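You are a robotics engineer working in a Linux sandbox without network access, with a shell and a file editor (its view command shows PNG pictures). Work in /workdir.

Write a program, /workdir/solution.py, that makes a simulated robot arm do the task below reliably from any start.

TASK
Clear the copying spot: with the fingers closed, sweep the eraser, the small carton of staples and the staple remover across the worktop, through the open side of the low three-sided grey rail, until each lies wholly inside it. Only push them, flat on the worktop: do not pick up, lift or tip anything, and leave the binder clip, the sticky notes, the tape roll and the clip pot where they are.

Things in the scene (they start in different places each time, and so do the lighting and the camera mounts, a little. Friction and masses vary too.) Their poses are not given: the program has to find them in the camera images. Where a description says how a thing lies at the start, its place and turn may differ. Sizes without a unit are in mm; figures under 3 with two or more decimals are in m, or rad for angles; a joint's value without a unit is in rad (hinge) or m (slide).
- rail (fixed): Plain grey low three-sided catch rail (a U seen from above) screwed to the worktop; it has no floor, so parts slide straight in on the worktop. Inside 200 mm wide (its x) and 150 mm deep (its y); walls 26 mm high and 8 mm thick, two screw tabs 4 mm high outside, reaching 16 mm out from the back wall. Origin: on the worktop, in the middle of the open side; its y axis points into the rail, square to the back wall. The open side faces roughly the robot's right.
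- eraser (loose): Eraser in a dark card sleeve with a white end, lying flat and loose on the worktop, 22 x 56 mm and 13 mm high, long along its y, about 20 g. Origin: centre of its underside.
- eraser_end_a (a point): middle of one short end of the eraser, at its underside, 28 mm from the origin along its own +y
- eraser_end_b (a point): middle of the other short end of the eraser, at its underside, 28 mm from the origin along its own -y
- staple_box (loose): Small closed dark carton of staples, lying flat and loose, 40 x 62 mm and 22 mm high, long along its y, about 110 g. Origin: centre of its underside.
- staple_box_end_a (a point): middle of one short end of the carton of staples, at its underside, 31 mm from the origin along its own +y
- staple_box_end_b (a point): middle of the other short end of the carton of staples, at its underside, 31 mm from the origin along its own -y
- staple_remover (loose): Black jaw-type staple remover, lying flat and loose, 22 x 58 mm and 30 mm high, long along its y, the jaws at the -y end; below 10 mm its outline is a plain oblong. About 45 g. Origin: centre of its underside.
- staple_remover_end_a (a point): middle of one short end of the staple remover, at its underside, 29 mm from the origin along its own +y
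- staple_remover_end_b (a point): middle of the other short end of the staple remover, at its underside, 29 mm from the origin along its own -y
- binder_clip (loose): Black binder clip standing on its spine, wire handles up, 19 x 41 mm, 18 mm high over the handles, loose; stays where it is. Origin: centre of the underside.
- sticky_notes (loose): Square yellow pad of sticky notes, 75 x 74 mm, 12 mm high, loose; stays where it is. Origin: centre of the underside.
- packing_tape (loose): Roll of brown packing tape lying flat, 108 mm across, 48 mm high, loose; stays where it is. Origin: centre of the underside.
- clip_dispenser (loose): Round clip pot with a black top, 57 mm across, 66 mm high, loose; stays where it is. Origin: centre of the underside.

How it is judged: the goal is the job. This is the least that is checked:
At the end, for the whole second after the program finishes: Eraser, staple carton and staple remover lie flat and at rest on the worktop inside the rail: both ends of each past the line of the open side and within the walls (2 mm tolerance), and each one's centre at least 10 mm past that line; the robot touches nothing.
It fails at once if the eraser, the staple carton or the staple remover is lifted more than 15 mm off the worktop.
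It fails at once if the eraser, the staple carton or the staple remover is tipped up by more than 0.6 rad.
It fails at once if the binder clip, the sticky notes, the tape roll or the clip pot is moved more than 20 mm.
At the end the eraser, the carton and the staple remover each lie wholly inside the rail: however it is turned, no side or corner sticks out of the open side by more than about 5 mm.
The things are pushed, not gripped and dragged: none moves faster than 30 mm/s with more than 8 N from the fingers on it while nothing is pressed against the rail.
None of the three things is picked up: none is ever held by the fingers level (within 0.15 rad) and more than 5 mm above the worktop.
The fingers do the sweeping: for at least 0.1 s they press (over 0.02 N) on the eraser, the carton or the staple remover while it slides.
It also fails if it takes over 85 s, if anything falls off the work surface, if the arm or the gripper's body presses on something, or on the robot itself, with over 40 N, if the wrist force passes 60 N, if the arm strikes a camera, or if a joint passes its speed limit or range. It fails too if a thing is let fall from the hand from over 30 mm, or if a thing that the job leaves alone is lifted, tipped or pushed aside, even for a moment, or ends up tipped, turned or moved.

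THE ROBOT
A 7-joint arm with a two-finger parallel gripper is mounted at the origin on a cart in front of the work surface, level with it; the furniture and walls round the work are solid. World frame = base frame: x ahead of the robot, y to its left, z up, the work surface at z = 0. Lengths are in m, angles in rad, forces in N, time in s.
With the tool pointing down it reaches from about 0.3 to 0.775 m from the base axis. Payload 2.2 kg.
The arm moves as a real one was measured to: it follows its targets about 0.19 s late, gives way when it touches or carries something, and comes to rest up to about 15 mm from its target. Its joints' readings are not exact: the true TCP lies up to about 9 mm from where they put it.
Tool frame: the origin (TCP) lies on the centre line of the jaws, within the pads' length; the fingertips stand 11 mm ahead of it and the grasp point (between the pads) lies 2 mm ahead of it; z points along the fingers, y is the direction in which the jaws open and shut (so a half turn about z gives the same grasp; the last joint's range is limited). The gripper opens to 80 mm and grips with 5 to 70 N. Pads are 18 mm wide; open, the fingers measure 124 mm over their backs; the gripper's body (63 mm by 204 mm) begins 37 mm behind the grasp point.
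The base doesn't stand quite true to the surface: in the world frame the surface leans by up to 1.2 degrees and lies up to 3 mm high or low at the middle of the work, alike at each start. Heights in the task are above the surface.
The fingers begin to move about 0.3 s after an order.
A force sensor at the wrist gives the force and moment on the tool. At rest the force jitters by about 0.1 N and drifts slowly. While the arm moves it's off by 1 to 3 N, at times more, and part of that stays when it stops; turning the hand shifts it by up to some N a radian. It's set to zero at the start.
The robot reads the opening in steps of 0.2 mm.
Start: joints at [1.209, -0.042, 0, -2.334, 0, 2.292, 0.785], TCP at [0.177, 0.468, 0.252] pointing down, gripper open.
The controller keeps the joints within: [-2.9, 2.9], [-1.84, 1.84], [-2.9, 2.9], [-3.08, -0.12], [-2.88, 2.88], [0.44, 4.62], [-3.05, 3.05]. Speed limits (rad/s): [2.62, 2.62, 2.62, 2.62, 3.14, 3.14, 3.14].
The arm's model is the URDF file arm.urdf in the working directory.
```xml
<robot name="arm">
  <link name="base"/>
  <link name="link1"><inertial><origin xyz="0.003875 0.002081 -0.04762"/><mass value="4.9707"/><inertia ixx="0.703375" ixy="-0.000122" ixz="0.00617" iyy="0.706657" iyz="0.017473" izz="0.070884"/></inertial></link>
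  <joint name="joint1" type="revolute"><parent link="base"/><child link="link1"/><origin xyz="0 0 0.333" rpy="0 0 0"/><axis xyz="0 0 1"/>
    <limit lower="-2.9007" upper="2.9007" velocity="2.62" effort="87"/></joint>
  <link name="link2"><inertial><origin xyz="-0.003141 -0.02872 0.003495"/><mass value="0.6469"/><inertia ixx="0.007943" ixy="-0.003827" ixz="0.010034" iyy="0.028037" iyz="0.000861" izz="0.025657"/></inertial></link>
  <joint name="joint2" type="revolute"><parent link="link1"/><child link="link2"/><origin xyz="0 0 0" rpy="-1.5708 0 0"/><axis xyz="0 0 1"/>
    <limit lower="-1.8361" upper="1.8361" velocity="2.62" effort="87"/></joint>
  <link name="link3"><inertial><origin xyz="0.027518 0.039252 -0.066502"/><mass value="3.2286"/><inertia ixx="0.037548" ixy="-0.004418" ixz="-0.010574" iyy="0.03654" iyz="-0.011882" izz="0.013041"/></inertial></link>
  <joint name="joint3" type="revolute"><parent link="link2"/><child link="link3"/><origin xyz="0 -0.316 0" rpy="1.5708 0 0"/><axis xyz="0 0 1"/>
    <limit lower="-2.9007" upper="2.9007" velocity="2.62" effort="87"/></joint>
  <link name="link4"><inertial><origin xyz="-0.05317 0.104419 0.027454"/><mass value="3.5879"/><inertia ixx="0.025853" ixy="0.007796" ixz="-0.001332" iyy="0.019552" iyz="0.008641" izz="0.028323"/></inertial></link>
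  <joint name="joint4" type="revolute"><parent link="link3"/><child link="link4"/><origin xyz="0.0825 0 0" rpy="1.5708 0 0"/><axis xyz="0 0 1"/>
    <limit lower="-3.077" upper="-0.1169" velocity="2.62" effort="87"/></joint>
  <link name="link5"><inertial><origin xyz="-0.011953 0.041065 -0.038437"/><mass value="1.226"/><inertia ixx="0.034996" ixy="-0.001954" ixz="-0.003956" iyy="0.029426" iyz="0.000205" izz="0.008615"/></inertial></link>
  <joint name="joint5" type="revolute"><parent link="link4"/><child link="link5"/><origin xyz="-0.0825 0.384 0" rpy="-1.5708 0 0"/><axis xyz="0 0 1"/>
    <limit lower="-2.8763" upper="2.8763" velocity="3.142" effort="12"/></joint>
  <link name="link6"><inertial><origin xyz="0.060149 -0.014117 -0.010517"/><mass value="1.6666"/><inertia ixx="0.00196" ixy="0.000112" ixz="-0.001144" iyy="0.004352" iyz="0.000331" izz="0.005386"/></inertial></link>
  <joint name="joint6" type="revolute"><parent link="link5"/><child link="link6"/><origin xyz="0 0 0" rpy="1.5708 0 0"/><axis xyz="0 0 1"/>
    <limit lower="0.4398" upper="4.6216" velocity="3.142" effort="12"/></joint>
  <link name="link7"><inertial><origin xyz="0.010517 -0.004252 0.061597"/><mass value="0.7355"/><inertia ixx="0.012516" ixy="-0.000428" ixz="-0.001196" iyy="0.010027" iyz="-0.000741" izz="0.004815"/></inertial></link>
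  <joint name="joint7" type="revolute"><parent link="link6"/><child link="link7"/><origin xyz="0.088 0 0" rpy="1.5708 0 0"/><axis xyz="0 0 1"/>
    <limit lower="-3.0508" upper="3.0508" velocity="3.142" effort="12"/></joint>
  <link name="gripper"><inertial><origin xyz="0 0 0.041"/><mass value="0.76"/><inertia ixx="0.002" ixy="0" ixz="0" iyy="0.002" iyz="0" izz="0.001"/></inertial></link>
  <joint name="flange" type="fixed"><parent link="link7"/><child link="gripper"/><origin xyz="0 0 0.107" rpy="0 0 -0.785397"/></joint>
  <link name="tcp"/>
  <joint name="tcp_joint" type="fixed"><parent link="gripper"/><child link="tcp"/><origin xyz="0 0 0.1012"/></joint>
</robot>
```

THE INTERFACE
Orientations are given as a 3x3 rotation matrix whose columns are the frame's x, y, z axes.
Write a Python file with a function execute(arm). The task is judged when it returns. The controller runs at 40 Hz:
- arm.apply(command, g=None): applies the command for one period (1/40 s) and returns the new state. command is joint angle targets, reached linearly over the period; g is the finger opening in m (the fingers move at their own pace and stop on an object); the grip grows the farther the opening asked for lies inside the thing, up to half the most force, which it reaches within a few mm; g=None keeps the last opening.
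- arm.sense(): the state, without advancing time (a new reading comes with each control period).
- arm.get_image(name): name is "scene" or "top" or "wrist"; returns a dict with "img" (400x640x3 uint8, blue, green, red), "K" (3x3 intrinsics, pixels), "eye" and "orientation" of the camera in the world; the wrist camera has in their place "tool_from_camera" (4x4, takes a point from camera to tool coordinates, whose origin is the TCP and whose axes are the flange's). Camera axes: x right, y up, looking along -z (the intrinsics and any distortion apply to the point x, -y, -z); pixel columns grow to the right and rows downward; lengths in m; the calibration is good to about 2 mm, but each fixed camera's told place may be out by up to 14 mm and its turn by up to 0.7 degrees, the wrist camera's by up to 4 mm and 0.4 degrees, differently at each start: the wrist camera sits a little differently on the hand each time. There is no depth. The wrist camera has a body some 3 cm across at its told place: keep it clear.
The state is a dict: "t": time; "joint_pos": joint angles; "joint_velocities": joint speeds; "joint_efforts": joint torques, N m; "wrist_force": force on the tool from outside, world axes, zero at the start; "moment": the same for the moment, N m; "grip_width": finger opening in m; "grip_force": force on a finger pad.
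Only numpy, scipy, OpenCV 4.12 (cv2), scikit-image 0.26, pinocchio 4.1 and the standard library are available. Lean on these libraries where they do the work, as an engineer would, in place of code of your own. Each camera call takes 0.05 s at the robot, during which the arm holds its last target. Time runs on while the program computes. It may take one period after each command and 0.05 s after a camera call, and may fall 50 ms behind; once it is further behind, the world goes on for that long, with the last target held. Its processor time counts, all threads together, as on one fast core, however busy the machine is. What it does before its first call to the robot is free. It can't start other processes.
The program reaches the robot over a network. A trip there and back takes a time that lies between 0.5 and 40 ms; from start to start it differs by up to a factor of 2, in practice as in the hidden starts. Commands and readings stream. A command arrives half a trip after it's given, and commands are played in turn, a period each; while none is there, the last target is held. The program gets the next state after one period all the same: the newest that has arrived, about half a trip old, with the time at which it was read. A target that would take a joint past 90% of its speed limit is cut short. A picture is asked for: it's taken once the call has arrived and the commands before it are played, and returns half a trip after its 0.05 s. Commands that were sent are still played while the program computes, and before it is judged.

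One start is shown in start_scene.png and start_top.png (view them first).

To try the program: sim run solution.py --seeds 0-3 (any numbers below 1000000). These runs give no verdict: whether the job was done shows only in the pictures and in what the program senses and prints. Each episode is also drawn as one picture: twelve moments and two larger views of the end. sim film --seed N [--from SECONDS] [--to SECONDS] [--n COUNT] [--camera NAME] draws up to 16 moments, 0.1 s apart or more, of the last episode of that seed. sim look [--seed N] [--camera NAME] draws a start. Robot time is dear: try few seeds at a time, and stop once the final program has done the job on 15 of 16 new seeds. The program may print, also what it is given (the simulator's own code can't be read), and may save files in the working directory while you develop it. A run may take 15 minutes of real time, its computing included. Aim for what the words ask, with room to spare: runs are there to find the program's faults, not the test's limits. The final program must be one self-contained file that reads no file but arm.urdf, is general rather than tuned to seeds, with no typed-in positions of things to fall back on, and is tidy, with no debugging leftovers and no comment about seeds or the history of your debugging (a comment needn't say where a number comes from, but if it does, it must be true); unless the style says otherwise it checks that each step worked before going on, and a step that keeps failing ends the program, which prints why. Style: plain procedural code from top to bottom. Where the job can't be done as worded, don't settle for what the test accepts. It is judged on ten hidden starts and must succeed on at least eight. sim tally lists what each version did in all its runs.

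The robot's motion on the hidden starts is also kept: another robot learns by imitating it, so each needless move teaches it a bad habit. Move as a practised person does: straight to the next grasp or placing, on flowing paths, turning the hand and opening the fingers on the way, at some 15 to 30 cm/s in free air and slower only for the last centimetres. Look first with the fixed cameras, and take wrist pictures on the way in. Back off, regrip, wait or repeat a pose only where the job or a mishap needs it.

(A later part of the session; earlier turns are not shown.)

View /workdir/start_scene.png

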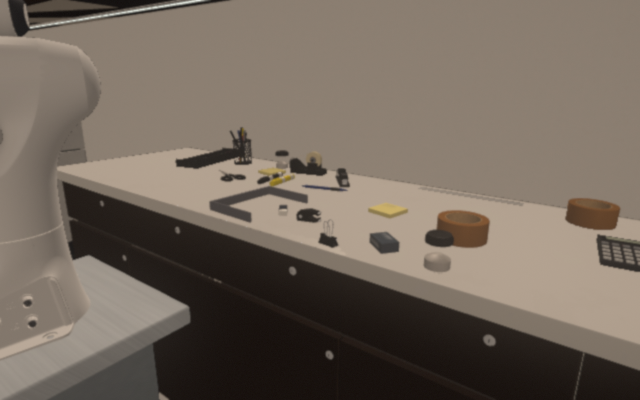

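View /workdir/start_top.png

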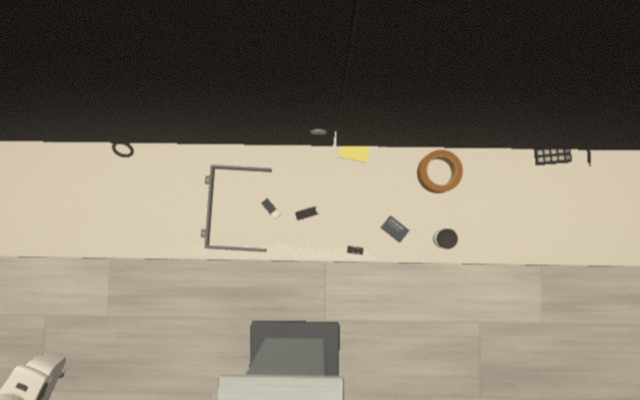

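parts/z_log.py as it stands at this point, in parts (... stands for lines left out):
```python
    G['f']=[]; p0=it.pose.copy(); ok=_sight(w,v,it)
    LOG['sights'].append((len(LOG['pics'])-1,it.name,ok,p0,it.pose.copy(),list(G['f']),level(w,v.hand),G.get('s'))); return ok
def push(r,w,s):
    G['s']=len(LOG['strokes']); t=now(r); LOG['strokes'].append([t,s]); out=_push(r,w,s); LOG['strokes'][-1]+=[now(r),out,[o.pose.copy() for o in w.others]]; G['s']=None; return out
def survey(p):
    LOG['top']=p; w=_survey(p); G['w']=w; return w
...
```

```bash
cd /workdir; cat > solution.py <<'E'
"""Sweep the eraser, the carton of staples and the staple remover into the rail.

The top camera maps the worktop. Each part is then pushed with the flat front of the closed
fingers, along a curve gentle enough for it to stay square on them. The wrist camera corrects
the map on the way in, gives the worktop's height, and watches the part while it slides.

A thing's pose is (x, y, yaw) in the robot's frame. The hand's pose is (x, y, z, yaw, lean), taken
at the middle of the fingertips: yaw is the direction of the tool's x axis, and with a positive
lean the fingertips are ahead of the wrist in that direction.
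"""
from collections import namedtuple
from itertools import product
from types import SimpleNamespace as Record

import cv2
import numpy as np
import pinocchio as pin
from scipy.ndimage import gaussian_filter1d, map_coordinates

cv2.setNumThreads(1)
MODEL = pin.buildModelFromUrdf("arm.urdf")
DATA = MODEL.createData()
TCP = MODEL.getFrameId("tcp")
FLANGE = MODEL.getFrameId("gripper")


# ---------------------------------------------------------------- geometry

def turn(yaw):
    return np.array([[np.cos(yaw), -np.sin(yaw)], [np.sin(yaw), np.cos(yaw)]])


def wrap(angle, period=2 * np.pi):
    return (angle + period / 2) % period - period / 2


def to_world(pose, points):
    return points @ turn(pose[2]).T + pose[:2]


def to_local(pose, points):
    return (points - pose[:2]) @ turn(pose[2])


def plane(points):
    """The x and y of points or poses, as complex numbers."""
    return points[..., 0] + 1j * points[..., 1]


def oblong(x0, x1, y0, y1):
    return np.array([[x0, y0], [x1, y0], [x1, y1], [x0, y1]])


def prism(profile, half_width):
    """The corners of a side profile (x, z) drawn out along y."""
    return np.array([(x, y, z) for x, z in profile for y in (-half_width, half_width)])


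def project(K, camera, points):
    """Pixels of points, for a camera at the 4x4 pose given."""
    local = (points - camera[:3, 3]) @ camera[:3, :3]
    return K[:2, 2] + np.diag(K)[:2] * local[..., :2] * [1, -1] / -local[..., 2:]


# ---------------------------------------------------------------- constants

# The arm's servo, as fitted to a recorded motion, and the feedback put round it.
PERIOD = 0.025
DELAY = 0.125                   # from the latest reading until the next command takes effect
PICTURE_TIME = 0.08             # the pause in the commands for a picture
PICTURE_AGE = 0.05              # from a picture to the reading that comes back with it
JOINT_STIFFNESS = np.diag([40.0, 30, 50, 25, 35, 25, 10])
JOINT_DAMPING = np.diag([5.0, 7, 5, 5.3, 3.5, 2, 1.1])
FLANGE_STIFFNESS = np.diag([410.0] * 3 + [15.0] * 3)
FLANGE_DAMPING = np.diag([37.0] * 3 + [2.0] * 3)
JOINT_FRICTION = np.array([0.8, 1.15, 0.6, 0.75, 0.85, 0.75, 0.34])
JOINT_BIAS = np.array([0.1, 0, 0.1, -0.3, 0, -0.15, 0])
P_GAIN, I_GAIN = 260.0, 975.0   # N/m and N/(m s), on the fingertips' position

# The hand. Halves are along the tool's x and y.
TIP = 0.011                     # fingertips ahead of the TCP
PAD_HALF = (0.009, 0.0145)      # the closed fingertips
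FINGER_HALF = (0.0105, 0.019)   # the closed fingers, up to the height of the tallest part
BODY_HALF = (0.020, 0.103)      # the lower part of the gripper's body, which tapers downwards
BODY_HEIGHT = 0.045             # its underside over the fingertips
WRIST_HEIGHT = 0.22
CAMERA_AHEAD, CAMERA_RADIUS = 0.09, 0.018
REACH, LAST_JOINT_RANGE = 0.775, 2.7
FINGERS = np.array([(x, side * y, z) for side in (-1, 1) for x, y, z in (
    (0.0095, 0.015, 0.007), (0.0105, 0.017, -0.008), (0.0115, 0.026, -0.024), (-0.02, 0.04, -0.024))])

# A shape's solids are what shows dark in the wrist pictures. A part's x axis runs along it,
# towards its pale end if it has one (the eraser's rubber, the remover's jaws). `blob` is the
# length, width and x offset of its dark patch in the top picture.
PADS = Record(pale_end=False, solids=[prism([(0.0095, -0.008), (0.0095, 0.007)], 0.00935)])
PARTS = {
    "eraser": Record(
        half=(0.028, 0.011), blob=(0.0365, 0.0213, -0.008), pale_end=True, stooped_skim=0.008,
        solids=[prism(oblong(-0.028, 0.0118, 0, 0.0114), 0.0108)]),
    "carton": Record(
        half=(0.031, 0.020), blob=(0.061, 0.0405, 0.0), pale_end=False, stooped_skim=0.015,
        solids=[prism(oblong(-0.031, 0.031, 0, 0.022), 0.02)]),
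    "remover": Record(
        half=(0.029, 0.011), blob=(0.052, 0.0225, 0.0), pale_end=True, stooped_skim=0.015,
        solids=[prism([(-0.027, 0), (0.009, 0), (0.0235, 0.0022), (0.0259, 0.0265),
                       (0.0047, 0.0298), (-0.0245, 0.0229), (-0.029, 0.0148)], 0.011)]),
}
CLIP_BLOB, CLIP_HALF, CLIP_HEIGHT = (0.0395, 0.017), (0.0205, 0.0105), 0.018
POT_BLOB, POT_RADIUS, POT_HEIGHT = (0.048, 0.045), 0.0285, 0.066
TAPE_RADIUS, TAPE_HEIGHT = 0.054, 0.048
NOTES_HEIGHT = 0.012

# The rail's x axis points into it from the middle of its open side. Its walls' edges are rounded.
RAIL_DEPTH, RAIL_HALF, WALL = 0.150, 0.100, 0.008
WALLS = [(0, RAIL_DEPTH + WALL, RAIL_HALF, RAIL_HALF + WALL),
         (0, RAIL_DEPTH + WALL, -RAIL_HALF - WALL, -RAIL_HALF),
         (RAIL_DEPTH, RAIL_DEPTH + WALL, -RAIL_HALF - WALL, RAIL_HALF + WALL)]
RAIL = Record(pale_end=False, solids=[
    np.array([(x, y, z) for z, cut in ((0, 0.0015), (0.0015, 0), (0.023, 0), (0.0257, 0.002))
              for x, y in oblong(x0 + cut, x1 - cut, y0 + cut, y1 - cut)])
    for x0, x1, y0, y1 in WALLS])

# The map covers the space in front of the robot; its rows run along x.
MAP_CORNER, MAP_SHAPE, CELL, MAP_HEIGHT = np.array([0.38, -0.58]), (230, 580), 0.002, 0.012

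# The work.
STRIDE = 0.008                  # between the points of a planned path
RUN_UP = 0.008                  # the fingers come down this far behind a part
CLEARANCES = (0.005, 0.002)     # least planned gaps, tried in turn
MARGIN = 0.003                  # kept on top of that round what must stay put
INSIDE = 0.010                  # a part is in once all its corners are this far past the open side
LEAN = 0.04                     # the fingertips lead, so that they meet a part low down
STOOP = -0.22                   # the lean that keeps the gripper's body off tall things behind it
SKIM, LOW_HOVER, HOVER = 0.006, 0.05, 0.072     # heights of the fingertips over the worktop
TRAVEL_SPEED, TURN_SPEED = 0.27, 1.3
PUSH_SPEED, PUSH_TURN_SPEED, CONTACT_SPEED, PUSH_ACCELERATION = 0.14, 0.9, 0.035, 0.25
FORCE_LIMIT = 8.0
MAX_MISHAPS, LAST_START = 5, 72.0


# ---------------------------------------------------------------- moving the arm
# The hand's course is a sum of overlapping moves, each a table of offsets against time.

def tool_frame(q):
    pin.framesForwardKinematics(MODEL, DATA, q)
    return DATA.oMf[TCP].homogeneous.copy()


def hand_pose(q):
    frame = tool_frame(q)
    yaw = np.arctan2(frame[1, 0], frame[0, 0])
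    return np.r_[frame[:3, 3] + TIP * frame[:3, 2], yaw, np.arcsin(frame[2, 0])]


def solve_joints(q, hand):
    """Joint angles near q for a hand pose, with the third joint left as it is."""
    rotation = pin.rpy.rpyToMatrix(np.pi, -hand[4], hand[3])
    position = hand[:3] - TIP * rotation[:, 2]
    free = [0, 1, 3, 4, 5, 6]
    q = q.copy()
    for _ in range(3):
        frame = tool_frame(q)
        error = np.r_[position - frame[:3, 3], pin.log3(rotation @ frame[:3, :3].T)]
        J = pin.computeFrameJacobian(MODEL, DATA, q, TCP, pin.LOCAL_WORLD_ALIGNED)[:, free]
        q[free] += np.linalg.solve(J.T @ J + 1e-5 * np.eye(6), J.T @ error)
    return q


def connect(arm):
    state = arm.sense()
    q = state["joint_pos"].copy()
    return Record(arm=arm, state=state, q=q, origin=hand_pose(q), moves=[], history=[],
                  trim=np.zeros(3), pad_offsets=[])


def now(robot):
    """The time on the hand's course for which the next command is due."""
    return robot.state["t"] + DELAY


def course(robot, t):
    hand = robot.origin.copy()
    for times, offsets in robot.moves:
        hand += [np.interp(t, times, column) for column in offsets.T]
    return hand


def destination(robot):
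    return course(robot, np.inf)


def add_move(robot, offset, start, duration):
    """Add a straight move that speeds up and slows down smoothly; return the time it ends."""
    times = np.linspace(0, duration, int(duration / 0.005) + 1)
    ramp = np.minimum(times, duration - times) / min(0.6, duration / 2)
    speed = np.sin(np.pi / 2 * ramp.clip(0, 1)) ** 2
    robot.moves.append((start + times, np.outer(np.cumsum(speed) / speed.sum(), offset)))
    return start + duration


def change_height(robot, z, start, duration):
    return add_move(robot, [0, 0, z - destination(robot)[2], 0, 0], start, duration)


def brake(robot, duration=0.25):
    """Drop all moves and come smoothly to rest; return the time of standstill."""
    t = now(robot)
    hand = course(robot, t)
    velocity = (hand - course(robot, t - PERIOD)) / PERIOD
    times = np.linspace(-PERIOD, duration, 56)
    robot.origin = hand
    robot.moves = [(t + times, np.outer(times - times.clip(0) ** 2 / (2 * duration), velocity))]
    return t + duration


def step(robot, lead=0.0):
    """Send one command: the course, led by what the servo's lag and friction will take off."""
    t = now(robot)
    while robot.moves and robot.moves[0][0][-1] < t - 2 * PERIOD:
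        robot.origin += robot.moves.pop(0)[1][-1]
    before, q, after = [solve_joints(robot.q, course(robot, t + lead + k * PERIOD)) for k in (-1, 0, 1)]
    velocity = (after - before) / (2 * PERIOD)
    acceleration = (after - 2 * q + before) / PERIOD ** 2
    robot.q = q

    robot.history = robot.history[-15:] + [np.r_[t, course(robot, t)[:3]]]
    times, *columns = np.array(robot.history).T
    due = [np.interp(robot.state["t"], times, column) for column in columns]
    error = np.clip(due - hand_pose(robot.state["joint_pos"])[:3], -0.01, 0.01)
    robot.trim = np.clip(robot.trim + I_GAIN * PERIOD * error, -8, 8)

    J = pin.computeFrameJacobian(MODEL, DATA, q, FLANGE, pin.LOCAL_WORLD_ALIGNED)
    torque = ((JOINT_DAMPING + J.T @ FLANGE_DAMPING @ J) @ velocity
              + pin.rnea(MODEL, DATA, q, velocity, acceleration)
              - pin.computeGeneralizedGravity(MODEL, DATA, q)
              + JOINT_FRICTION * np.tanh(velocity / 0.008) + JOINT_BIAS
              + J[:3].T @ (robot.trim + P_GAIN * error))
    target = q + np.linalg.solve(JOINT_STIFFNESS + J.T @ FLANGE_STIFFNESS @ J, torque)
    robot.state = robot.arm.apply(target, 0.0)


def follow(robot, until, resting_force=None):
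    """Run the course up to a time. Given a resting force, return False early on meeting resistance."""
    pressed = 0
    while now(robot) < until:
        step(robot)
        if resting_force is not None:
            force = np.linalg.norm(robot.state["wrist_force"] - resting_force)
            pressed = pressed + 1 if force > FORCE_LIMIT else 0
            if pressed == 2:
                return False
    return True


# ---------------------------------------------------------------- the top camera

def fill(image, polygon, value):
    cells = ((polygon - MAP_CORNER) / CELL)[:, ::-1]
    cv2.fillPoly(image, [np.round(cells * 16).astype(np.int32)], value, shift=4)


def sample(image, points):
    cells = np.moveaxis((points - MAP_CORNER) / CELL, -1, 0)
    return map_coordinates(image, cells, order=1, mode="nearest")


def morph(image, operation, size):
    return cv2.morphologyEx(image, operation, np.ones((size, size)))


def find_rail(shade):
    """The pose at which the rail's walls lie best along thin dark lines."""
    ridge = cv2.GaussianBlur(morph(np.clip(1 - shade, 0, 0.3), cv2.MORPH_TOPHAT, 9), (0, 0), 1.5)
    side, back = RAIL_HALF + WALL / 2, RAIL_DEPTH   # the back wall is darkest on its inner face
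    line = np.vstack([np.linspace((0, side), (back, side), 25),
                      np.linspace((0, -side), (back, -side), 25),
                      np.linspace((back, -side), (back, side), 25)])
    padded = np.pad(ridge, 120)
    best_score, best = 0.07, None
    for yaw in np.pi / 2 + np.linspace(-0.6, 0.6, 31):
        cells = np.round(line @ turn(yaw).T / CELL).astype(int) + 120
        score = sum(padded[i:i + MAP_SHAPE[0]:2, j:j + MAP_SHAPE[1]:2] for i, j in cells) / len(line)
        if score.max() > best_score:
            cell = 2 * np.array(np.unravel_index(score.argmax(), score.shape))
            best_score, best = score.max(), np.r_[MAP_CORNER + cell * CELL, yaw]
    if best is None:
        raise RuntimeError("the top camera does not show the rail")
    shifts = np.linspace(-0.004, 0.004, 9)
    poses = best + np.array(list(product(shifts, shifts, np.linspace(-0.03, 0.03, 11))))
    points = np.array([to_world(pose, line) for pose in poses])
    return poses[sample(ridge, points).sum(axis=1).argmax()]


def dark_blobs(shade, allowed, cut_off):
    """Pose and size of each dark patch that shows whole."""
    _, labels, stats, _ = cv2.connectedComponentsWithStats(np.uint8((shade < 0.72) & allowed))
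    blobs = []
    for label in np.flatnonzero(stats[1:, cv2.CC_STAT_AREA] > 80) + 1:
        patch = labels == label
        if cut_off[patch].any():
            continue
        patch &= shade < (1 + np.percentile(shade[patch], 35)) / 2
        points = MAP_CORNER + CELL * np.argwhere(patch)
        spread, axes = np.linalg.eigh(np.cov(points.T))
        blobs.append(Record(pose=np.r_[points.mean(axis=0), np.arctan2(axes[1, 1], axes[0, 1])],
                            size=np.sqrt(12 * np.abs(spread[::-1]))))
    return blobs


def take_blob(blobs, size, name):
    misfits = [np.hypot(*((blob.size - size) / size)) for blob in blobs]
    if not blobs or min(misfits) > 0.2:
        raise RuntimeError(f"the top camera does not show the {name}")
    return blobs.pop(int(np.argmin(misfits))).pose


def largest_patch(mask):
    count, labels, stats, _ = cv2.connectedComponentsWithStats(np.uint8(mask))
    label = 1 + stats[1:, cv2.CC_STAT_AREA].argmax() if count > 1 else -1
    return np.float32(MAP_CORNER + CELL * np.argwhere(labels == label))


def paleness(grey, pose, length):
    """How much brighter than its surroundings it is just past the +x end of a dark patch."""
    patch = np.array(list(product(length / 2 + np.linspace(0.005, 0.013, 5), (-0.005, 0, 0.005))))
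    around = [sample(grey, to_world(pose, patch + offset)).mean()
              for offset in ((0.02, 0), (0, 0.02), (0, -0.02))]
    return sample(grey, to_world(pose, patch)).mean() / np.median(around)


def thing(name, pose, outline, **more):
    """`doubt` is that of the wrist camera's fix, `anchor` the shift from the map that fix showed."""
    return Record(name=name, pose=np.array(pose), mapped=np.array(pose), outline=outline,
                  doubt=None, anchor=None, moved=False, either_way=name == "remover", **more)


def survey(picture):
    """Find the rail, the parts and the things to keep clear of in the top picture."""
    eye, camera = np.array(picture["eye"]), np.eye(4)
    camera[:3, :3], camera[:3, 3] = picture["orientation"], eye
    grid = MAP_CORNER + CELL * np.stack(np.indices(MAP_SHAPE), axis=-1)
    pixels = project(picture["K"], camera, np.dstack([grid, np.full(MAP_SHAPE, MAP_HEIGHT)]))
    colour = np.float32(cv2.remap(picture["img"], np.float32(pixels), None, cv2.INTER_LINEAR))
    grey = colour.mean(axis=2)
    shade = grey / np.maximum(morph(cv2.blur(grey, (3, 3)), cv2.MORPH_CLOSE, 41), 1)
    tint = colour / np.median(colour[grey > np.percentile(grey, 60)], axis=0)
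    blue, green, red = cv2.split(cv2.blur(tint, (3, 3)))

    # A dark cupboard hides the back of the worktop.
    bright = morph(np.uint8(grey > 0.6 * np.percentile(grey, 70)), cv2.MORPH_OPEN, 11)
    shown = morph(np.pad(bright, 40), cv2.MORPH_CLOSE, 71)[40:-40, 40:-40] > 0
    back = np.median(np.where(shown, grid[..., 0], 0).max(axis=0))
    cut_off = (morph(np.uint8(shown), cv2.MORPH_ERODE, 3) == 0) & (grid[..., 0] > back - 0.03)

    rail = thing("rail", find_rail(np.where(shown, shade, 1)), oblong(0, *WALLS[2][1:]), shape=RAIL)
    brown = largest_patch(shown & (blue < 0.65 * red) & (green < 0.82 * red))
    if len(brown) < 300:
        raise RuntimeError("the top camera does not show the tape roll")
    tape = np.array(cv2.minEnclosingCircle(brown)[0])
    allowed = np.uint8(shown & (np.linalg.norm(grid - tape, axis=2) > TAPE_RADIUS + 0.004))
    for wall in WALLS:
        fill(allowed, to_world(rail.pose, oblong(*(wall + 0.004 * np.array([-1, 1, -1, 1])))), 0)
    blobs = [blob for blob in dark_blobs(shade, allowed > 0, cut_off)
             if to_local(rail.pose, blob.pose[:2])[0] < RAIL_DEPTH]

    square = oblong(-1, 1, -1, 1)
    parts = []
    for name, shape in PARTS.items():
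        pose = take_blob(blobs, shape.blob[:2], name)
        pose = max(pose, pose + [0, 0, np.pi], key=lambda end: paleness(grey, end, shape.blob[0]))
        pose[:2] = to_world(pose, np.array([-shape.blob[2], 0]))
        parts.append(thing(name, pose, square * shape.half, shape=shape))

    # What must stay put. Tall things show shifted away from the camera.
    circle = np.array([turn(angle)[:, 0] for angle in np.arange(24) * np.pi / 12])
    pot = take_blob(blobs, POT_BLOB, "clip pot")[:2]
    tall = []
    for name, centre, seen_at, radius, height in (
            ("clip pot", pot, POT_HEIGHT - 0.01, POT_RADIUS, POT_HEIGHT),
            ("tape roll", tape, TAPE_HEIGHT / 2, TAPE_RADIUS, TAPE_HEIGHT)):
        centre = eye[:2] + (centre - eye[:2]) * (eye[2] - seen_at) / (eye[2] - MAP_HEIGHT)
        tall.append(thing(name, [*centre, 0], radius * circle, radius=radius, height=height))
    others = tall + [thing("binder clip", take_blob(blobs, CLIP_BLOB, "binder clip"), square * CLIP_HALF)]
    yellow = largest_patch(shown & (blue < 0.8 * green) & (green > 0.88 * red) & (shade > 0.6))
    if len(yellow) > 20:
        middle = yellow.mean(axis=0)
        others.append(thing("sticky notes", [*middle, 0], cv2.convexHull(yellow)[:, 0] - middle))

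    # The worktop is known from the foremost thing on it to the cupboard; both count from the rail.
    front = min(to_world(item.pose, item.outline)[:, 0].min() for item in [rail] + parts + others)
    return Record(rail=rail, parts=parts, others=others, tall=tall, heights=[],
                  front=front - rail.pose[0], back=back - rail.pose[0])


# ---------------------------------------------------------------- the wrist camera
# A shape is fitted to a picture by its state: (x, y, yaw, height of the worktop under it).

def placed(points, state):
    return np.c_[to_world(state, points[:, :2]), points[:, 2] + state[3]]


def pixels_at(view, points, state):
    return project(view.K, view.camera, placed(points, state))


def within(hull, pixels, margin):
    edges = np.roll(hull, -1, axis=0) - hull
    normals = edges[:, ::-1] * [1, -1] / np.linalg.norm(edges, axis=1, keepdims=True)
    return (pixels @ normals.T - (hull * normals).sum(axis=1) < margin).all(axis=-1)


def in_view(view, pixels):
    framed = ((pixels > 4) & (pixels < np.array(view.grey.shape[::-1]) - 5)).all(axis=-1)
    return framed if view.fingers is None else framed & ~within(view.fingers, pixels, 4)


def brightness(view, pixels):
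    return cv2.remap(view.grey, np.float32(pixels), None, cv2.INTER_LINEAR, None, cv2.BORDER_REPLICATE)


def silhouette(view, shape, state):
    """Points along a shape's outline as the camera sees it, and the outward normals there."""
    hulls, points, normals = [], [], []
    for corners in shape.solids:
        pixels = pixels_at(view, corners, state)
        order = cv2.convexHull(np.float32(pixels), returnPoints=False)[:, 0]
        hulls.append(pixels[order])
        for a, b in zip(order, np.roll(order, -1)):
            at_end = min(corners[a, 0], corners[b, 0]) > corners[:, 0].max() - 0.002
            low = min(corners[a, 2], corners[b, 2]) < corners[:, 2].max() / 2
            if shape.pale_end and at_end and low:
                continue
            edge = pixels[b] - pixels[a]
            count = int(min(np.linalg.norm(edge) / 3, 30))
            points.append(np.linspace(corners[a], corners[b], count + 2)[1:-1])
            normals.append(np.tile([edge[1], -edge[0]] / np.linalg.norm(edge), (count, 1)))
    points, normals = np.vstack(points), np.vstack(normals)
    beyond = pixels_at(view, points, state) + 2 * normals
    outer = ~np.any([within(hull, beyond, 0) for hull in hulls], axis=0)
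    return points[outer], normals[outer]


def find_edges(view, pixels, normals, reach):
    """How far along each normal the picture steps from dark to light, and whether it does."""
    steps = np.arange(-reach - 3, reach + 4.0)
    profiles = brightness(view, pixels[:, None] + steps[:, None] * normals[:, None])
    strength = (profiles[:, 5:-1] - profiles[:, 1:-5]) * (1 - 0.3 * np.abs(steps[3:-3]) / reach)
    best = strength.argmax(axis=1) + 3
    rows = np.arange(len(pixels))
    near = best[:, None] + np.arange(-3, 3)
    weights = np.diff(profiles, axis=1)[rows[:, None], near].clip(0) + 1e-6
    offsets = (weights * (steps[near] + 0.5)).sum(axis=1) / weights.sum(axis=1)
    dark, light = profiles[rows, best - 3], profiles[rows, best + 3]
    return offsets, (dark < 0.85 * light) & (light > 0.7 * np.median(light))


def fit_outline(view, shape, start, doubt):
    """Adjust a state until the shape's outline lies on the picture's edges."""
    state = start.copy()
    for reach in (9, 5, 3):
        points, normals = silhouette(view, shape, state)
        pixels = pixels_at(view, points, state)
        seen = in_view(view, pixels)
        if seen.sum() < 20:
            return None
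        points, normals, pixels = points[seen], normals[seen], pixels[seen]
        offsets, found = find_edges(view, pixels, normals, reach)
        J = np.array([((pixels_at(view, points, state + shift) - pixels) * normals).sum(axis=1) / 1e-5
                      for shift in 1e-5 * np.eye(4)]).T
        misfit = offsets
        for _ in range(4):
            weights = 0.5 * found / (1 + (4 * misfit / reach) ** 2)
            information = J.T @ (weights[:, None] * J) + np.diag(doubt ** -2.0)
            change = np.linalg.solve(information, J.T @ (weights * offsets) + (start - state) / doubt ** 2)
            misfit = offsets - J @ change
        state += change
    return Record(state=state, doubt=np.sqrt(np.diag(np.linalg.inv(information))), shown=seen.mean(),
                  match=np.mean(found * np.exp(-0.5 * (misfit / 1.2) ** 2)))


def locate(view, shape, guess, search, swing):
    """Fit a shape within `search` (m) and `swing` (rad) of a guessed state."""
    depths = (view.camera[:3, 3] - placed(np.vstack(shape.solids), guess)) @ view.camera[:3, 2]
    if depths.min() < 0.02:
        return None
    grid = np.linspace(-search, search, 2 * min(int(search / 0.002), 8) + 1)
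    shifts = np.array(list(product(grid, grid, [0])))
    turns = int(swing / 0.15)
    best_score, best = 0, None
    for yaw in 0.15 * np.arange(-turns, turns + 1):
        state = guess + [0, 0, yaw, 0]
        points, normals = silhouette(view, shape, state)
        if len(points) < 20:
            continue
        every = len(points) // 50 + 1
        pixels = project(view.K, view.camera, placed(points[::every], state) + shifts[:, None])
        seen = in_view(view, pixels)
        light, dark = [brightness(view, pixels + side * normals[::every]) for side in (5, -4)]
        contrast = np.clip(1 - dark / (light + 1), -0.4, 0.4)
        score = (seen * contrast).sum(axis=1) / np.sqrt(seen.sum(axis=1) + 10)
        if score.max() > best_score:
            best_score, best = score.max(), state + np.r_[shifts[score.argmax()], 0]
    if best is None:
        return None
    return fit_outline(view, shape, best, np.array([0.01, 0.01, 0.01 + swing, 0.006]))


def wrist_view(robot):
    """Take a wrist picture without stopping."""
    step(robot, lead=PICTURE_TIME / 2)
    before = robot.state
    picture = robot.arm.get_image("wrist")
    robot.state = after = robot.arm.sense()
    span = max(after["t"] - before["t"], PICTURE_AGE)
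    change = after["joint_pos"] - before["joint_pos"]
    q = after["joint_pos"] - change * PICTURE_AGE / span
    view = Record(grey=np.float32(cv2.cvtColor(picture["img"], cv2.COLOR_BGR2GRAY)), K=picture["K"],
                  camera=np.array(picture["tool_from_camera"]), fingers=None, hand=hand_pose(q))
    view.speed = np.linalg.norm(hand_pose(q + change)[:3] - view.hand[:3]) / span

    # The closed pads show where the camera really sits on the hand.
    if len(robot.pad_offsets) < 5 and after["grip_width"] < 0.002:
        fit = locate(view, PADS, np.zeros(4), 0.008, 0)
        if fit and fit.match > 0.55:
            robot.pad_offsets.append(fit.state[[0, 1, 3]])
    if robot.pad_offsets:
        view.camera[:3, 3] -= np.median(robot.pad_offsets, axis=0)
    view.fingers = np.float64(cv2.convexHull(np.float32(project(view.K, view.camera, FINGERS)))[:, 0])
    view.camera = tool_frame(q) @ view.camera
    return view


def level(world, point):
    """The worktop's height at a point, from a plane through the sightings, near ones counting most."""
    if not world.heights:
        return 0.0
    x, y, z, doubt = np.array(world.heights).T
    A = np.c_[np.ones_like(x), x - point[0], y - point[1]]
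    weights = 1 / (doubt ** 2 + (0.01 * np.hypot(A[:, 1], A[:, 2])) ** 2)
    prior = np.diag(np.array([0.008, 0.012, 0.012]) ** -2)
    return np.linalg.solve(A.T @ (weights[:, None] * A) + prior, A.T @ (weights * z))[0]


def best_fit(world, view, item):
    """The rail or a part, fitted near where it should be; None if it does not show well enough."""
    guess = np.r_[item.pose, level(world, item.pose)]
    centres = np.array([solid.mean(axis=0) for solid in item.shape.solids])
    if not in_view(view, pixels_at(view, centres, guess)).any():
        return None
    if item.doubt is None:
        search = 0.018 if world.heights else 0.032
    else:
        search = np.clip(4 * item.doubt, 0.008, 0.04)
    if item is world.rail:
        swing, match, shown = 0.03, 0.5, 0.25
    else:
        swing = max(0.1, 90 * item.doubt) if item.moved else 0.1
        match, shown = (0.7, 0.6) if search > 0.015 else (0.55, 0.45)

    guesses = [guess, guess + [0, 0, np.pi, 0]] if item.either_way else [guess]
    fits = sorted(filter(None, (locate(view, item.shape, state, search, swing) for state in guesses)),
                  key=lambda fit: -fit.match)
    if not fits or fits[0].match < match or fits[0].shown < shown or fits[0].doubt[:2].max() > 0.002:
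        return None
    if len(fits) == 2 and fits[0].shown > 0.9 and fits[0].match > fits[1].match + 0.12:
        item.either_way = False
    return fits[0]


def sight(world, view, item):
    """Update the rail or a part, and the worktop's height, from a picture; say whether it showed."""
    fit = best_fit(world, view, item)
    if fit is None:
        return False

    # A fix is worth less from far off to the side, and at speed.
    aside = np.linalg.norm(to_world(fit.state, item.outline).mean(axis=0) - view.camera[:2, 3])
    rough = item is world.rail
    doubt = fit.doubt[:2].max() + 0.0003 + 0.2 * aside ** 2 + 0.008 * view.speed + 0.001 * rough
    error = fit.state[:3] - item.pose
    error[2] = wrap(error[2], np.pi)
    if item.doubt is None or np.linalg.norm(error[:2]) > 3 * (doubt + item.doubt):
        share = 1.0
    else:
        share = 1 / (1 + (doubt / (item.doubt + 0.0005)) ** 2)
    item.pose, item.doubt = fit.state[:3] - (1 - share) * error, np.sqrt(share) * doubt
    if not item.moved:
        item.anchor = Record(shift=item.pose[:2] - item.mapped[:2], doubt=item.doubt)

    # From higher up, dark things look a little small, and so a little low.
    height = fit.state[3] + 0.02 * (view.hand[2] - fit.state[3] - SKIM)
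    world.heights.append([*fit.state[:2], height, fit.doubt[3] + 0.0003 + 0.3 * aside ** 2 + 0.004 * rough])
    return True


def look(robot, world, items):
    """Sight things in one wrist picture, and shift those never sighted along with their neighbours."""
    view = wrist_view(robot)
    found = [item.name for item in items if sight(world, view, item)]
    anchored = [item for item in [world.rail] + world.parts if item.anchor]
    for item in [world.rail] + world.parts + world.others:
        if anchored and item.doubt is None:
            spans = np.array([np.linalg.norm(other.mapped[:2] - item.mapped[:2]) for other in anchored])
            doubts = np.hypot([other.anchor.doubt for other in anchored], 0.015 * spans)
            shifts = [other.anchor.shift for other in anchored]
            item.pose[:2] = item.mapped[:2] + np.average(shifts, axis=0, weights=doubts ** -2)
    return found


# ---------------------------------------------------------------- planning
# Candidate strokes are rolled out side by side, with points of the plane as complex numbers.
# A stroke's recipe has a `face` (quarter turns from the part's x axis to the heading it is pushed
# in) and a `grip` (the hand's yaw less that heading). A sweep steers by way of `via` into a `lane`
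# of the rail. A nudge (no lane) keeps a steady `bend`, only to get a part out of a tight spot.
# Near the clip pot or the tape roll the hand may be `stooped`: higher, and leaning over the part.

Recipe = namedtuple("Recipe", "start face grip via lane bend stooped")
NOWHERE = complex(np.nan, np.nan)


def depth_in_rail(world, part):
    """How far the part's hindmost corner is past the open side; negative if it is not in."""
    corners = to_local(world.rail.pose, to_world(part.pose, part.outline))
    along, across = corners.mean(axis=0)
    return corners[:, 0].min() if along < RAIL_DEPTH and abs(across) < RAIL_HALF else -np.inf


def outside(world):
    return [part for part in world.parts if depth_in_rail(world, part) < INSIDE]


def distance_map(polygons):
    free = np.ones(MAP_SHAPE, np.uint8)
    for polygon in polygons:
        fill(free, polygon, 0)
    return CELL * cv2.distanceTransform(free, cv2.DIST_L2, 5)


def free_space(world, part):
    """Distance to the nearest obstacle over the map, less a margin round what must stay put."""
    harmless = [to_world(world.rail.pose, oblong(*wall)) for wall in WALLS]
    harmless += [to_world(other.pose, other.outline) for other in world.parts if other is not part]
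    harmless += [oblong(world.rail.pose[0] + world.back, 1, -1, 1)]
    delicate = [to_world(other.pose, other.outline) for other in world.others]
    return np.minimum(distance_map(harmless), distance_map(delicate) - MARGIN)


def room_round(space, centres, aheads, outlines):
    """The least distance to an obstacle from each outline, once it is turned and placed."""
    cells = (centres[:, None] + outlines * aheads[:, None] - plane(MAP_CORNER)) / CELL + 0.5 + 0.5j
    rows = cells.real.clip(0, MAP_SHAPE[0] - 1).astype(int)
    columns = cells.imag.clip(0, MAP_SHAPE[1] - 1).astype(int)
    return space[rows, columns].min(axis=1)


def room_for_body(world, hands, yaws, leans, skims):
    """The least distance from the gripper's body or its camera to anything tall enough to touch."""
    room = np.full(len(hands), np.inf)
    for other in world.tall:
        local = (plane(other.pose) - hands) * np.exp(-1j * yaws)
        body = np.hypot((abs(local.real + 0.05 * leans) - BODY_HALF[0]).clip(0),
                        (abs(local.imag) - BODY_HALF[1]).clip(0))
        gap = np.minimum(body, abs(local - CAMERA_AHEAD) - CAMERA_RADIUS) - other.radius
        room = np.where(skims + BODY_HEIGHT > other.height + 0.01, room, np.minimum(room, gap))
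    return room


def rim(half_x, half_y, count):
    """Points round centred oblongs, `count` to a side."""
    side = 1 + 1j * np.linspace(-1, 1, count + 1)[:-1]
    square = np.concatenate([side * 1j ** k for k in range(4)])
    return np.outer(half_x, square.real) + 1j * np.outer(half_y, square.imag)


def roll(world, part, space, recipes, steps, least):
    """Each recipe's path of centres and headings, and its cost so far (infinite once blocked)."""
    start, face, grip, via, lane, bend, stooped = map(np.array, zip(*recipes))
    depth, width = np.array(part.shape.half)[[face % 2, 1 - face % 2]]
    lean, skim = np.where(stooped, STOOP, LEAN), np.where(stooped, part.shape.stooped_skim, SKIM)
    # The side or corner of the fingertips that leads goes on the middle of the part's face.
    leading = (PAD_HALF[0] * np.sign(np.cos(grip).round(3)) + 0.002 * stooped
               - 1j * PAD_HALF[1] * np.sign(np.sin(grip).round(3)))
    tips = -depth - leading * np.exp(1j * grip)
    outline = rim(depth, width, 7)
    fingers = tips[:, None] + np.exp(1j * grip)[:, None] * rim(*FINGER_HALF, 3)
    # The part stays square on the fingers up to this curvature, and best when pushed broadside.
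    tightest = np.where(grip == 0, 1, 0.6) / np.maximum(0.04, 2.5 * depth)
    effort = np.where(depth > width, 1.3, 1.0)
    mouth, inward = plane(world.rail.pose), np.exp(1j * world.rail.pose[2])

    size = (len(recipes), steps)
    paths = Record(centres=np.zeros(size, complex), headings=np.zeros(size), costs=np.full(size, np.inf),
                   recipes=recipes, depth=depth, width=width, tips=tips, lean=lean, skim=skim, least=least)
    live, passed = np.arange(len(recipes)), np.isnan(via)
    centre = plane(start)
    mid_yaw = np.angle(centre) + np.pi / 4      # the hand's yaw with the last joint at zero
    heading = mid_yaw + wrap(start[:, 2] + face * np.pi / 2 + grip - mid_yaw) - grip
    cost = 0.02 * np.abs(heading + grip - world.rail.pose[2]) + 0.08 * stooped
    for k in range(steps):
        ahead, yaw = np.exp(1j * heading), heading + grip[live]
        contact = centre - RUN_UP * ahead * (k == 0)
        hand = contact + tips[live] * ahead
        edge_room = centre.real - world.rail.pose[0] - world.front - 0.01
        part_room = np.minimum(room_round(space, centre, ahead, outline[live]), edge_room)
        hand_room = np.minimum(room_round(space, contact, ahead, fingers[live]),
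                               room_for_body(world, hand, yaw, lean[live], skim[live]))
        stretch = abs(hand - WRIST_HEIGHT * lean[live] * np.exp(1j * yaw))
        if k == 0:
            allowed = np.minimum(least, part_room - 0.001)
        clear = ((part_room >= allowed[live]) & (hand_room >= least) & (stretch < REACH)
                 & (abs(np.angle(hand) + np.pi / 4 - yaw) < LAST_JOINT_RANGE))
        crowding = (1 - np.min([part_room, hand_room, REACH - stretch], axis=0) / 0.022).clip(0) ** 2
        cost = cost + STRIDE * (effort[live] + (30 if k == 0 else 8) * crowding)
        live, centre, heading, ahead, cost = (a[clear] for a in (live, centre, heading, ahead, cost))
        if not len(live):
            break
        paths.centres[live, k], paths.headings[live, k], paths.costs[live, k] = centre, heading, cost

        passed[live] |= abs(via[live] - centre) < 0.045
        along = np.maximum(((centre - mouth) / inward).real + 0.08, -0.01)
        aim = np.where(passed[live], mouth + inward * (along + 1j * lane[live]), via[live])
        steer = np.clip(np.angle((aim - centre) * np.conj(ahead)) / 0.025 / tightest[live], -1, 1)
        swerve = STRIDE * tightest[live] * np.where(np.isnan(lane[live]), bend[live], steer)
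        # A pushed part runs like a cart with its axle a little ahead of its centre.
        axle = centre + depth[live] / 2 * ahead + STRIDE * ahead * np.exp(0.5j * swerve)
        heading = heading + swerve
        centre = axle - depth[live] / 2 * np.exp(1j * heading)
        cost = cost + 0.05 * abs(swerve)
    return paths


def delivery_costs(world, paths):
    """The cost of ending a sweep at each point: well inside, and out of the way of later parts."""
    local = (paths.centres - plane(world.rail.pose)) * np.exp(-1j * world.rail.pose[2])
    slant = paths.headings - world.rail.pose[2]
    depth = local.real - paths.depth[:, None] * abs(np.cos(slant)) - paths.width[:, None] * abs(np.sin(slant))
    waiting = max(len(outside(world)) - 1, 0)
    costs = (paths.costs + 3 * ((0.028, 0.06, 0.075)[waiting] - depth).clip(0)
             + waiting * (0.04 - abs(local.imag)).clip(0))
    arrived = (depth > INSIDE + 0.01) & (abs(local.imag) < RAIL_HALF) & (local.real < RAIL_DEPTH)
    arrived[:, 0] = False
    return np.where(arrived, costs, np.inf)


def postures(world, pose):
    gaps = [np.linalg.norm(other.pose[:2] - pose[:2]) - other.radius for other in world.tall]
    return (False, True) if min(gaps) < 0.15 else (False,)


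def sweeps(world, start, distances=(0.08, 0.13, 0.2), bearings=15, lanes=7):
    inward = world.rail.pose[2]
    vias = [NOWHERE] + [plane(start) + distance * np.exp(1j * (inward + bearing))
                        for distance in distances for bearing in np.linspace(-1.6, 1.6, bearings)]
    faces = [face for face in range(4) if abs(wrap(start[2] + face * np.pi / 2 - inward)) < 2.2]
    return [Recipe(start, face, 0.0, via, lane, 0.0, stooped) for face, via, lane, stooped
            in product(faces, vias, np.linspace(-0.066, 0.066, lanes), postures(world, start))]


def make_stroke(part, paths, index, end, cost):
    return Record(part=part, recipe=paths.recipes[index], cost=cost, least=paths.least,
                  tips=paths.tips[index], lean=paths.lean[index], skim=paths.skim[index],
                  centres=paths.centres[index, :end + 1], headings=paths.headings[index, :end + 1])


def best_sweep(world, part, space, recipes, least):
    paths = roll(world, part, space, recipes, 100, least)
    costs = delivery_costs(world, paths)
    if np.isinf(costs.min()):
        return None
    return make_stroke(part, paths, *np.unravel_index(costs.argmin(), costs.shape), costs.min())


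def best_nudge(world, part, space, least):
    """A short stroke after which the part can be swept in, or None."""
    ways = list(product((0, np.pi / 2, -np.pi / 2), (0, 0.5, -0.5, 1, -1)))
    ways += [(side * grip, 0) for grip in (0.4, 0.8, 1.2, 1.95, 2.35) for side in (1, -1)]
    recipes = [Recipe(part.pose, face, grip, NOWHERE, np.nan, bend, stooped)
               for face, (grip, bend), stooped in product(range(4), ways, postures(world, part.pose))]
    paths = roll(world, part, space, recipes, 16, least)
    # A corner of the fingers does not keep a part square, so it serves for a short way only.
    cornered = np.array([abs(np.sin(2 * recipe.grip)) > 0.1 for recipe in recipes])
    paths.costs[cornered] += 0.3
    paths.costs[cornered, 7:] = np.inf
    ends = [end for end in product(range(len(recipes)), (3, 6, 10, 15)) if np.isfinite(paths.costs[end])]
    ends = sorted(ends, key=lambda end: paths.costs[end])[:120]
    if not ends:
        return None

    onward, owners = [], []
    for number, end in enumerate(ends):
        centre, yaw = paths.centres[end], paths.headings[end] - recipes[end[0]].face * np.pi / 2
        more = sweeps(world, np.array([centre.real, centre.imag, yaw]), (0.12,), 8, 3)
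        onward += more
        owners += [number] * len(more)
    onward_costs = delivery_costs(world, roll(world, part, space, onward, 100, least + 0.002)).min(axis=1)
    totals = np.full(len(ends), np.inf)
    np.minimum.at(totals, owners, onward_costs)
    totals += [paths.costs[end] + 0.3 for end in ends]
    if np.isinf(totals.min()):
        return None
    return make_stroke(part, paths, *ends[totals.argmin()], totals.min())


def plan(world):
    """The next stroke: for the nearest part that has a good way in, else the least awkward."""
    parts = outside(world)
    distances = {part.name: np.linalg.norm(to_local(world.rail.pose, part.pose[:2]) - [RAIL_DEPTH / 2, 0])
                 for part in parts}
    parts.sort(key=lambda part: distances[part.name])
    spaces = [free_space(world, part) for part in parts]

    def detour(stroke):
        return stroke.cost - distances[stroke.part.name]

    for least in CLEARANCES:
        options = []
        for part, space in zip(parts, spaces):
            stroke = best_sweep(world, part, space, sweeps(world, part.pose), least)
            if stroke and detour(stroke) < 0.4:
                return stroke
            options += [stroke] if stroke else []
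        if not options or min(map(detour, options)) > 0.5:
            options += filter(None, (best_nudge(world, *job, least) for job in zip(parts, spaces)))
        if options:
            return min(options, key=detour)
    raise RuntimeError(f"there is no room to push the {parts[0].name} without touching something else")


def face_now(stroke):
    """The stroke's face, for the part as it is now known to lie."""
    return int(np.round((stroke.headings[0] - stroke.part.pose[2]) / (np.pi / 2))) % 4


def refit(world, stroke):
    """The stroke planned afresh on the same face, or None if it no longer fits."""
    part, face, least = stroke.part, face_now(stroke), max(stroke.least - 0.002, 0.001)
    space = free_space(world, part)
    recipe = stroke.recipe._replace(start=part.pose, face=face)
    if np.isnan(recipe.lane):
        paths = roll(world, part, space, [recipe], len(stroke.centres), least)
        end = np.isfinite(paths.costs[0]).sum() - 1
        fits = end >= max(2, len(stroke.centres) - 3)
        return make_stroke(part, paths, 0, end, stroke.cost) if fits else None
    recipes = [recipe] + [other for other in sweeps(world, part.pose)
                          if (other.face, other.stooped) == (face, recipe.stooped)]
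    return best_sweep(world, part, space, recipes, least)


# ---------------------------------------------------------------- the job

def landing(stroke):
    """The (x, y, yaw) at which the fingers come down behind the part."""
    pose = stroke.part.pose
    heading = stroke.headings[0] + wrap(pose[2] - stroke.headings[0], np.pi / 2)
    point = plane(pose) + (stroke.tips - RUN_UP) * np.exp(1j * heading)
    return np.array([point.real, point.imag, heading + stroke.recipe.grip])


def aim_at(robot, stroke, start, duration):
    """Move the hand's destination over the stroke's landing place."""
    x, y, yaw = landing(stroke) - destination(robot)[[0, 1, 3]]
    return add_move(robot, [x, y, 0, yaw, 0], start, duration)


def withdraw(robot, world, heading):
    """Draw the fingers back off the part and up; return the time they are up."""
    add_move(robot, [-0.006 * np.cos(heading), -0.006 * np.sin(heading), 0, 0, 0], now(robot), 0.35)
    return change_height(robot, level(world, destination(robot)) + HOVER, now(robot) + 0.1, 0.65)


def travel_height(world, start, end):
    """How high the fingertips must be to pass over whatever stands between two places."""
    line = np.linspace(plane(start), plane(end), 60)
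    return max([HOVER] + [other.height + 0.025 for other in world.tall
                          if abs(line - plane(other.pose)).min() < other.radius + 0.02])


def approach(robot, world, stroke):
    """Travel to just above the landing place, looking on the way; return the refitted stroke or None."""
    part, hand, goal = stroke.part, destination(robot), landing(stroke)
    first = not world.heights
    rising = course(robot, now(robot))[2] < hand[2] - 0.03
    start = now(robot) + 0.32 * rising
    floor = level(world, goal)
    climb = floor + travel_height(world, hand, goal) - hand[2]
    cruise = max(np.linalg.norm([*(goal[:2] - hand[:2]), climb]) / TRAVEL_SPEED,
                 abs(goal[2] - hand[3]) / TURN_SPEED, 0.25)
    duration = cruise + min(0.6, 0.3 + cruise)
    arrival = aim_at(robot, stroke, start, duration)
    add_move(robot, [0, 0, 0, 0, stroke.lean - hand[4]], start, duration)
    add_move(robot, [0, 0, climb, 0, 0], start, 0.5 if climb > 0.01 else duration)
    change_height(robot, floor + LOW_HOVER, arrival - 0.4, 0.8)

    if rising and duration > 1.3:
        follow(robot, start + 0.35)
        look(robot, world, [world.rail] + [other for other in world.parts if other.moved])
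    for early in (1.3, 0.9, 0.5) if first else (0.5,) * (part.doubt is None):
        follow(robot, arrival - early)
        look(robot, world, [part] + [world.rail] * first)
        aim_at(robot, stroke, now(robot), early)
    follow(robot, arrival - 0.15)
    if not look(robot, world, [part]):
        follow(robot, arrival + 0.15)
        if not look(robot, world, [part]):
            return None
    return refit(world, stroke)


def add_push(robot, stroke):
    """Add the hand's path along the stroke, at the pace it allows; return when contact begins and ends."""
    headings = np.r_[stroke.headings[0], stroke.headings]
    tips = np.r_[stroke.centres[0] - RUN_UP * np.exp(1j * headings[0]), stroke.centres]
    tips += stroke.tips * np.exp(1j * headings)
    # What the last look changed at the start is worked off along the way.
    fading = np.clip(1 - (np.arange(len(tips)) - 1) * STRIDE / 0.25, 0, 1)
    tips += (plane(destination(robot)) - tips[0]) * fading
    path = np.zeros((len(tips), 5))
    path[:, 0], path[:, 1], path[:, 3] = tips.real, tips.imag, headings

    lengths = np.abs(np.diff(tips))
    limits = np.minimum(PUSH_SPEED, PUSH_TURN_SPEED * lengths / (np.abs(np.diff(headings)) + 1e-9))
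    limits[[0, -1]] = CONTACT_SPEED
    way = np.cumsum(lengths)
    speeds = np.sqrt((limits ** 2 + 2 * PUSH_ACCELERATION * np.abs(way[:, None] - way)).min(axis=1))
    stamps = now(robot) + 0.15 + np.r_[0, np.cumsum(lengths / speeds)]
    times = np.arange(now(robot), stamps[-1] + 0.15, 0.005)
    offsets = np.array([np.interp(times, stamps, column) for column in (path - path[0]).T]).T
    robot.moves.append((times, gaussian_filter1d(offsets, 12, axis=0, mode="nearest", truncate=2.5)))
    return stamps[1], stamps[-1]


def riding_pose(stroke, hand, slip):
    """Where the part is if it lies on the fingers, `slip` away from square."""
    heading = hand[3] - stroke.recipe.grip
    centre = plane(hand) - stroke.tips * np.exp(1j * heading)
    pose = np.array([centre.real, centre.imag, heading - stroke.recipe.face * np.pi / 2])
    return np.r_[to_world(pose, slip[:2]), pose[2] + slip[2]]


def push(robot, world, stroke):
    """Come down behind the part and push it along the stroke; return what went wrong, if anything."""
    part, start = stroke.part, now(robot)
    aim_at(robot, stroke, start, 0.4)
    down = change_height(robot, level(world, landing(stroke)) + stroke.skim, start, 0.9)
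    follow(robot, start + 0.2)
    if look(robot, world, [part]):
        aim_at(robot, stroke, now(robot), 0.35)
        change_height(robot, level(world, landing(stroke)) + stroke.skim, now(robot), 0.5)
    stroke.recipe = stroke.recipe._replace(face=face_now(stroke))
    resting_force = robot.state["wrist_force"].copy()
    if not follow(robot, down - 0.3, resting_force):
        return "the fingers came down on something"

    contact, end = add_push(robot, stroke)
    part.moved, slip, unseen = True, np.zeros(3), 0
    for moment in np.linspace(end, contact + 0.25, int(np.ceil((end - contact) / 0.45)))[::-1]:
        if not follow(robot, moment, resting_force):
            if now(robot) > contact:
                part.pose = riding_pose(stroke, hand_pose(robot.state["joint_pos"]), slip)
            return "the hand met resistance"
        view = wrist_view(robot)
        part.pose, part.doubt = riding_pose(stroke, view.hand, slip), 0.003
        if not sight(world, view, part):
            unseen += 1
            if unseen == 2 and stroke.recipe.grip == 0:    # the fingers may hide a part at their side
                return f"the {part.name} was lost from sight"
            continue
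        square, unseen = riding_pose(stroke, view.hand, np.zeros(3)), 0
        slip = np.r_[to_local(square, part.pose[:2]), wrap(part.pose[2] - square[2])]
        if moment < end:
            if np.linalg.norm(slip[:2]) > 0.012 or abs(wrap(slip[2], np.pi)) > 0.3:
                return f"the {part.name} slipped off the fingers"
            change_height(robot, level(world, course(robot, now(robot) + 0.5)) + stroke.skim, now(robot), 0.5)
    part.pose = riding_pose(stroke, destination(robot), slip)
    part.doubt = 0.01 if unseen else 0.002
    return None


def next_stroke(robot, world):
    if now(robot) > LAST_START:
        raise RuntimeError("time has run out")
    stroke = plan(world)
    for _ in range(2):      # the clock catches up with the time that planning took
        step(robot)
    return stroke


def clear_spot(robot, world):
    mishaps = 0
    stroke = next_stroke(robot, world)
    while True:
        part = stroke.part
        stroke = approach(robot, world, stroke)
        if stroke is None:
            trouble = f"the {part.name} did not lie as expected"
            up = change_height(robot, level(world, part.pose) + HOVER, now(robot), 0.6)
        else:
            trouble = push(robot, world, stroke)
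            if trouble:
                follow(robot, brake(robot))
            heading = destination(robot)[3] - stroke.recipe.grip
            if not trouble and part.doubt < 0.005 and outside(world):
                stroke = next_stroke(robot, world)
                withdraw(robot, world, heading)
                continue
            up = withdraw(robot, world, heading)

        # After the last sweep, a mishap or a nudge that ended out of sight: look from above.
        follow(robot, up)
        if trouble:
            print(f"At {robot.state['t']:.1f} s {trouble}.")
            mishaps, part.doubt = mishaps + 1, 0.01
        found = look(robot, world, [world.rail] + world.parts)
        if not outside(world):
            if trouble and part.name not in found:
                raise RuntimeError(f"the wrist camera does not show whether the {part.name} went in")
            return
        if mishaps == MAX_MISHAPS:
            raise RuntimeError(f"{mishaps} strokes went wrong")
        stroke = next_stroke(robot, world)


def execute(arm):
    try:
        world = survey(arm.get_image("top"))
        clear_spot(connect(arm), world)
    except RuntimeError as error:
        print(f"Stopped: {error}.")
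    else:
        print("The eraser, the carton and the staple remover lie inside the rail.")
E
sed -i 's/CLIP_BLOB, CLIP_HALF, CLIP_HEIGHT = (0.0395, 0.017), (0.0205, 0.0105), 0.018/CLIP_BLOB, CLIP_HALF = (0.0395, 0.017), (0.0205, 0.0105)/; /^NOTES_HEIGHT/d' solution.py
echo 'cp solution.py dev.py; cat solution.py parts/z_log.py > run.py' > mk.sh; sed -i "s/G\['r'\].pads/G['r'].pad_offsets/; s/_push(r,w,s); LOG/_push(r,w,s); LOG/" parts/z_log.py; bash mk.sh
python3 t3.py;  OMP_NUM_THREADS=1 python3 t4.py | grep -E "N|FAIL|^\["; awk 'length>110' solution.py; mv data/run*.pkl /tmp/
sim run run.py --seeds 31-31; sim run run.py --seeds 4-4;  sim run run.py --seeds 16-16; python3 chk.py 0 1 2
```

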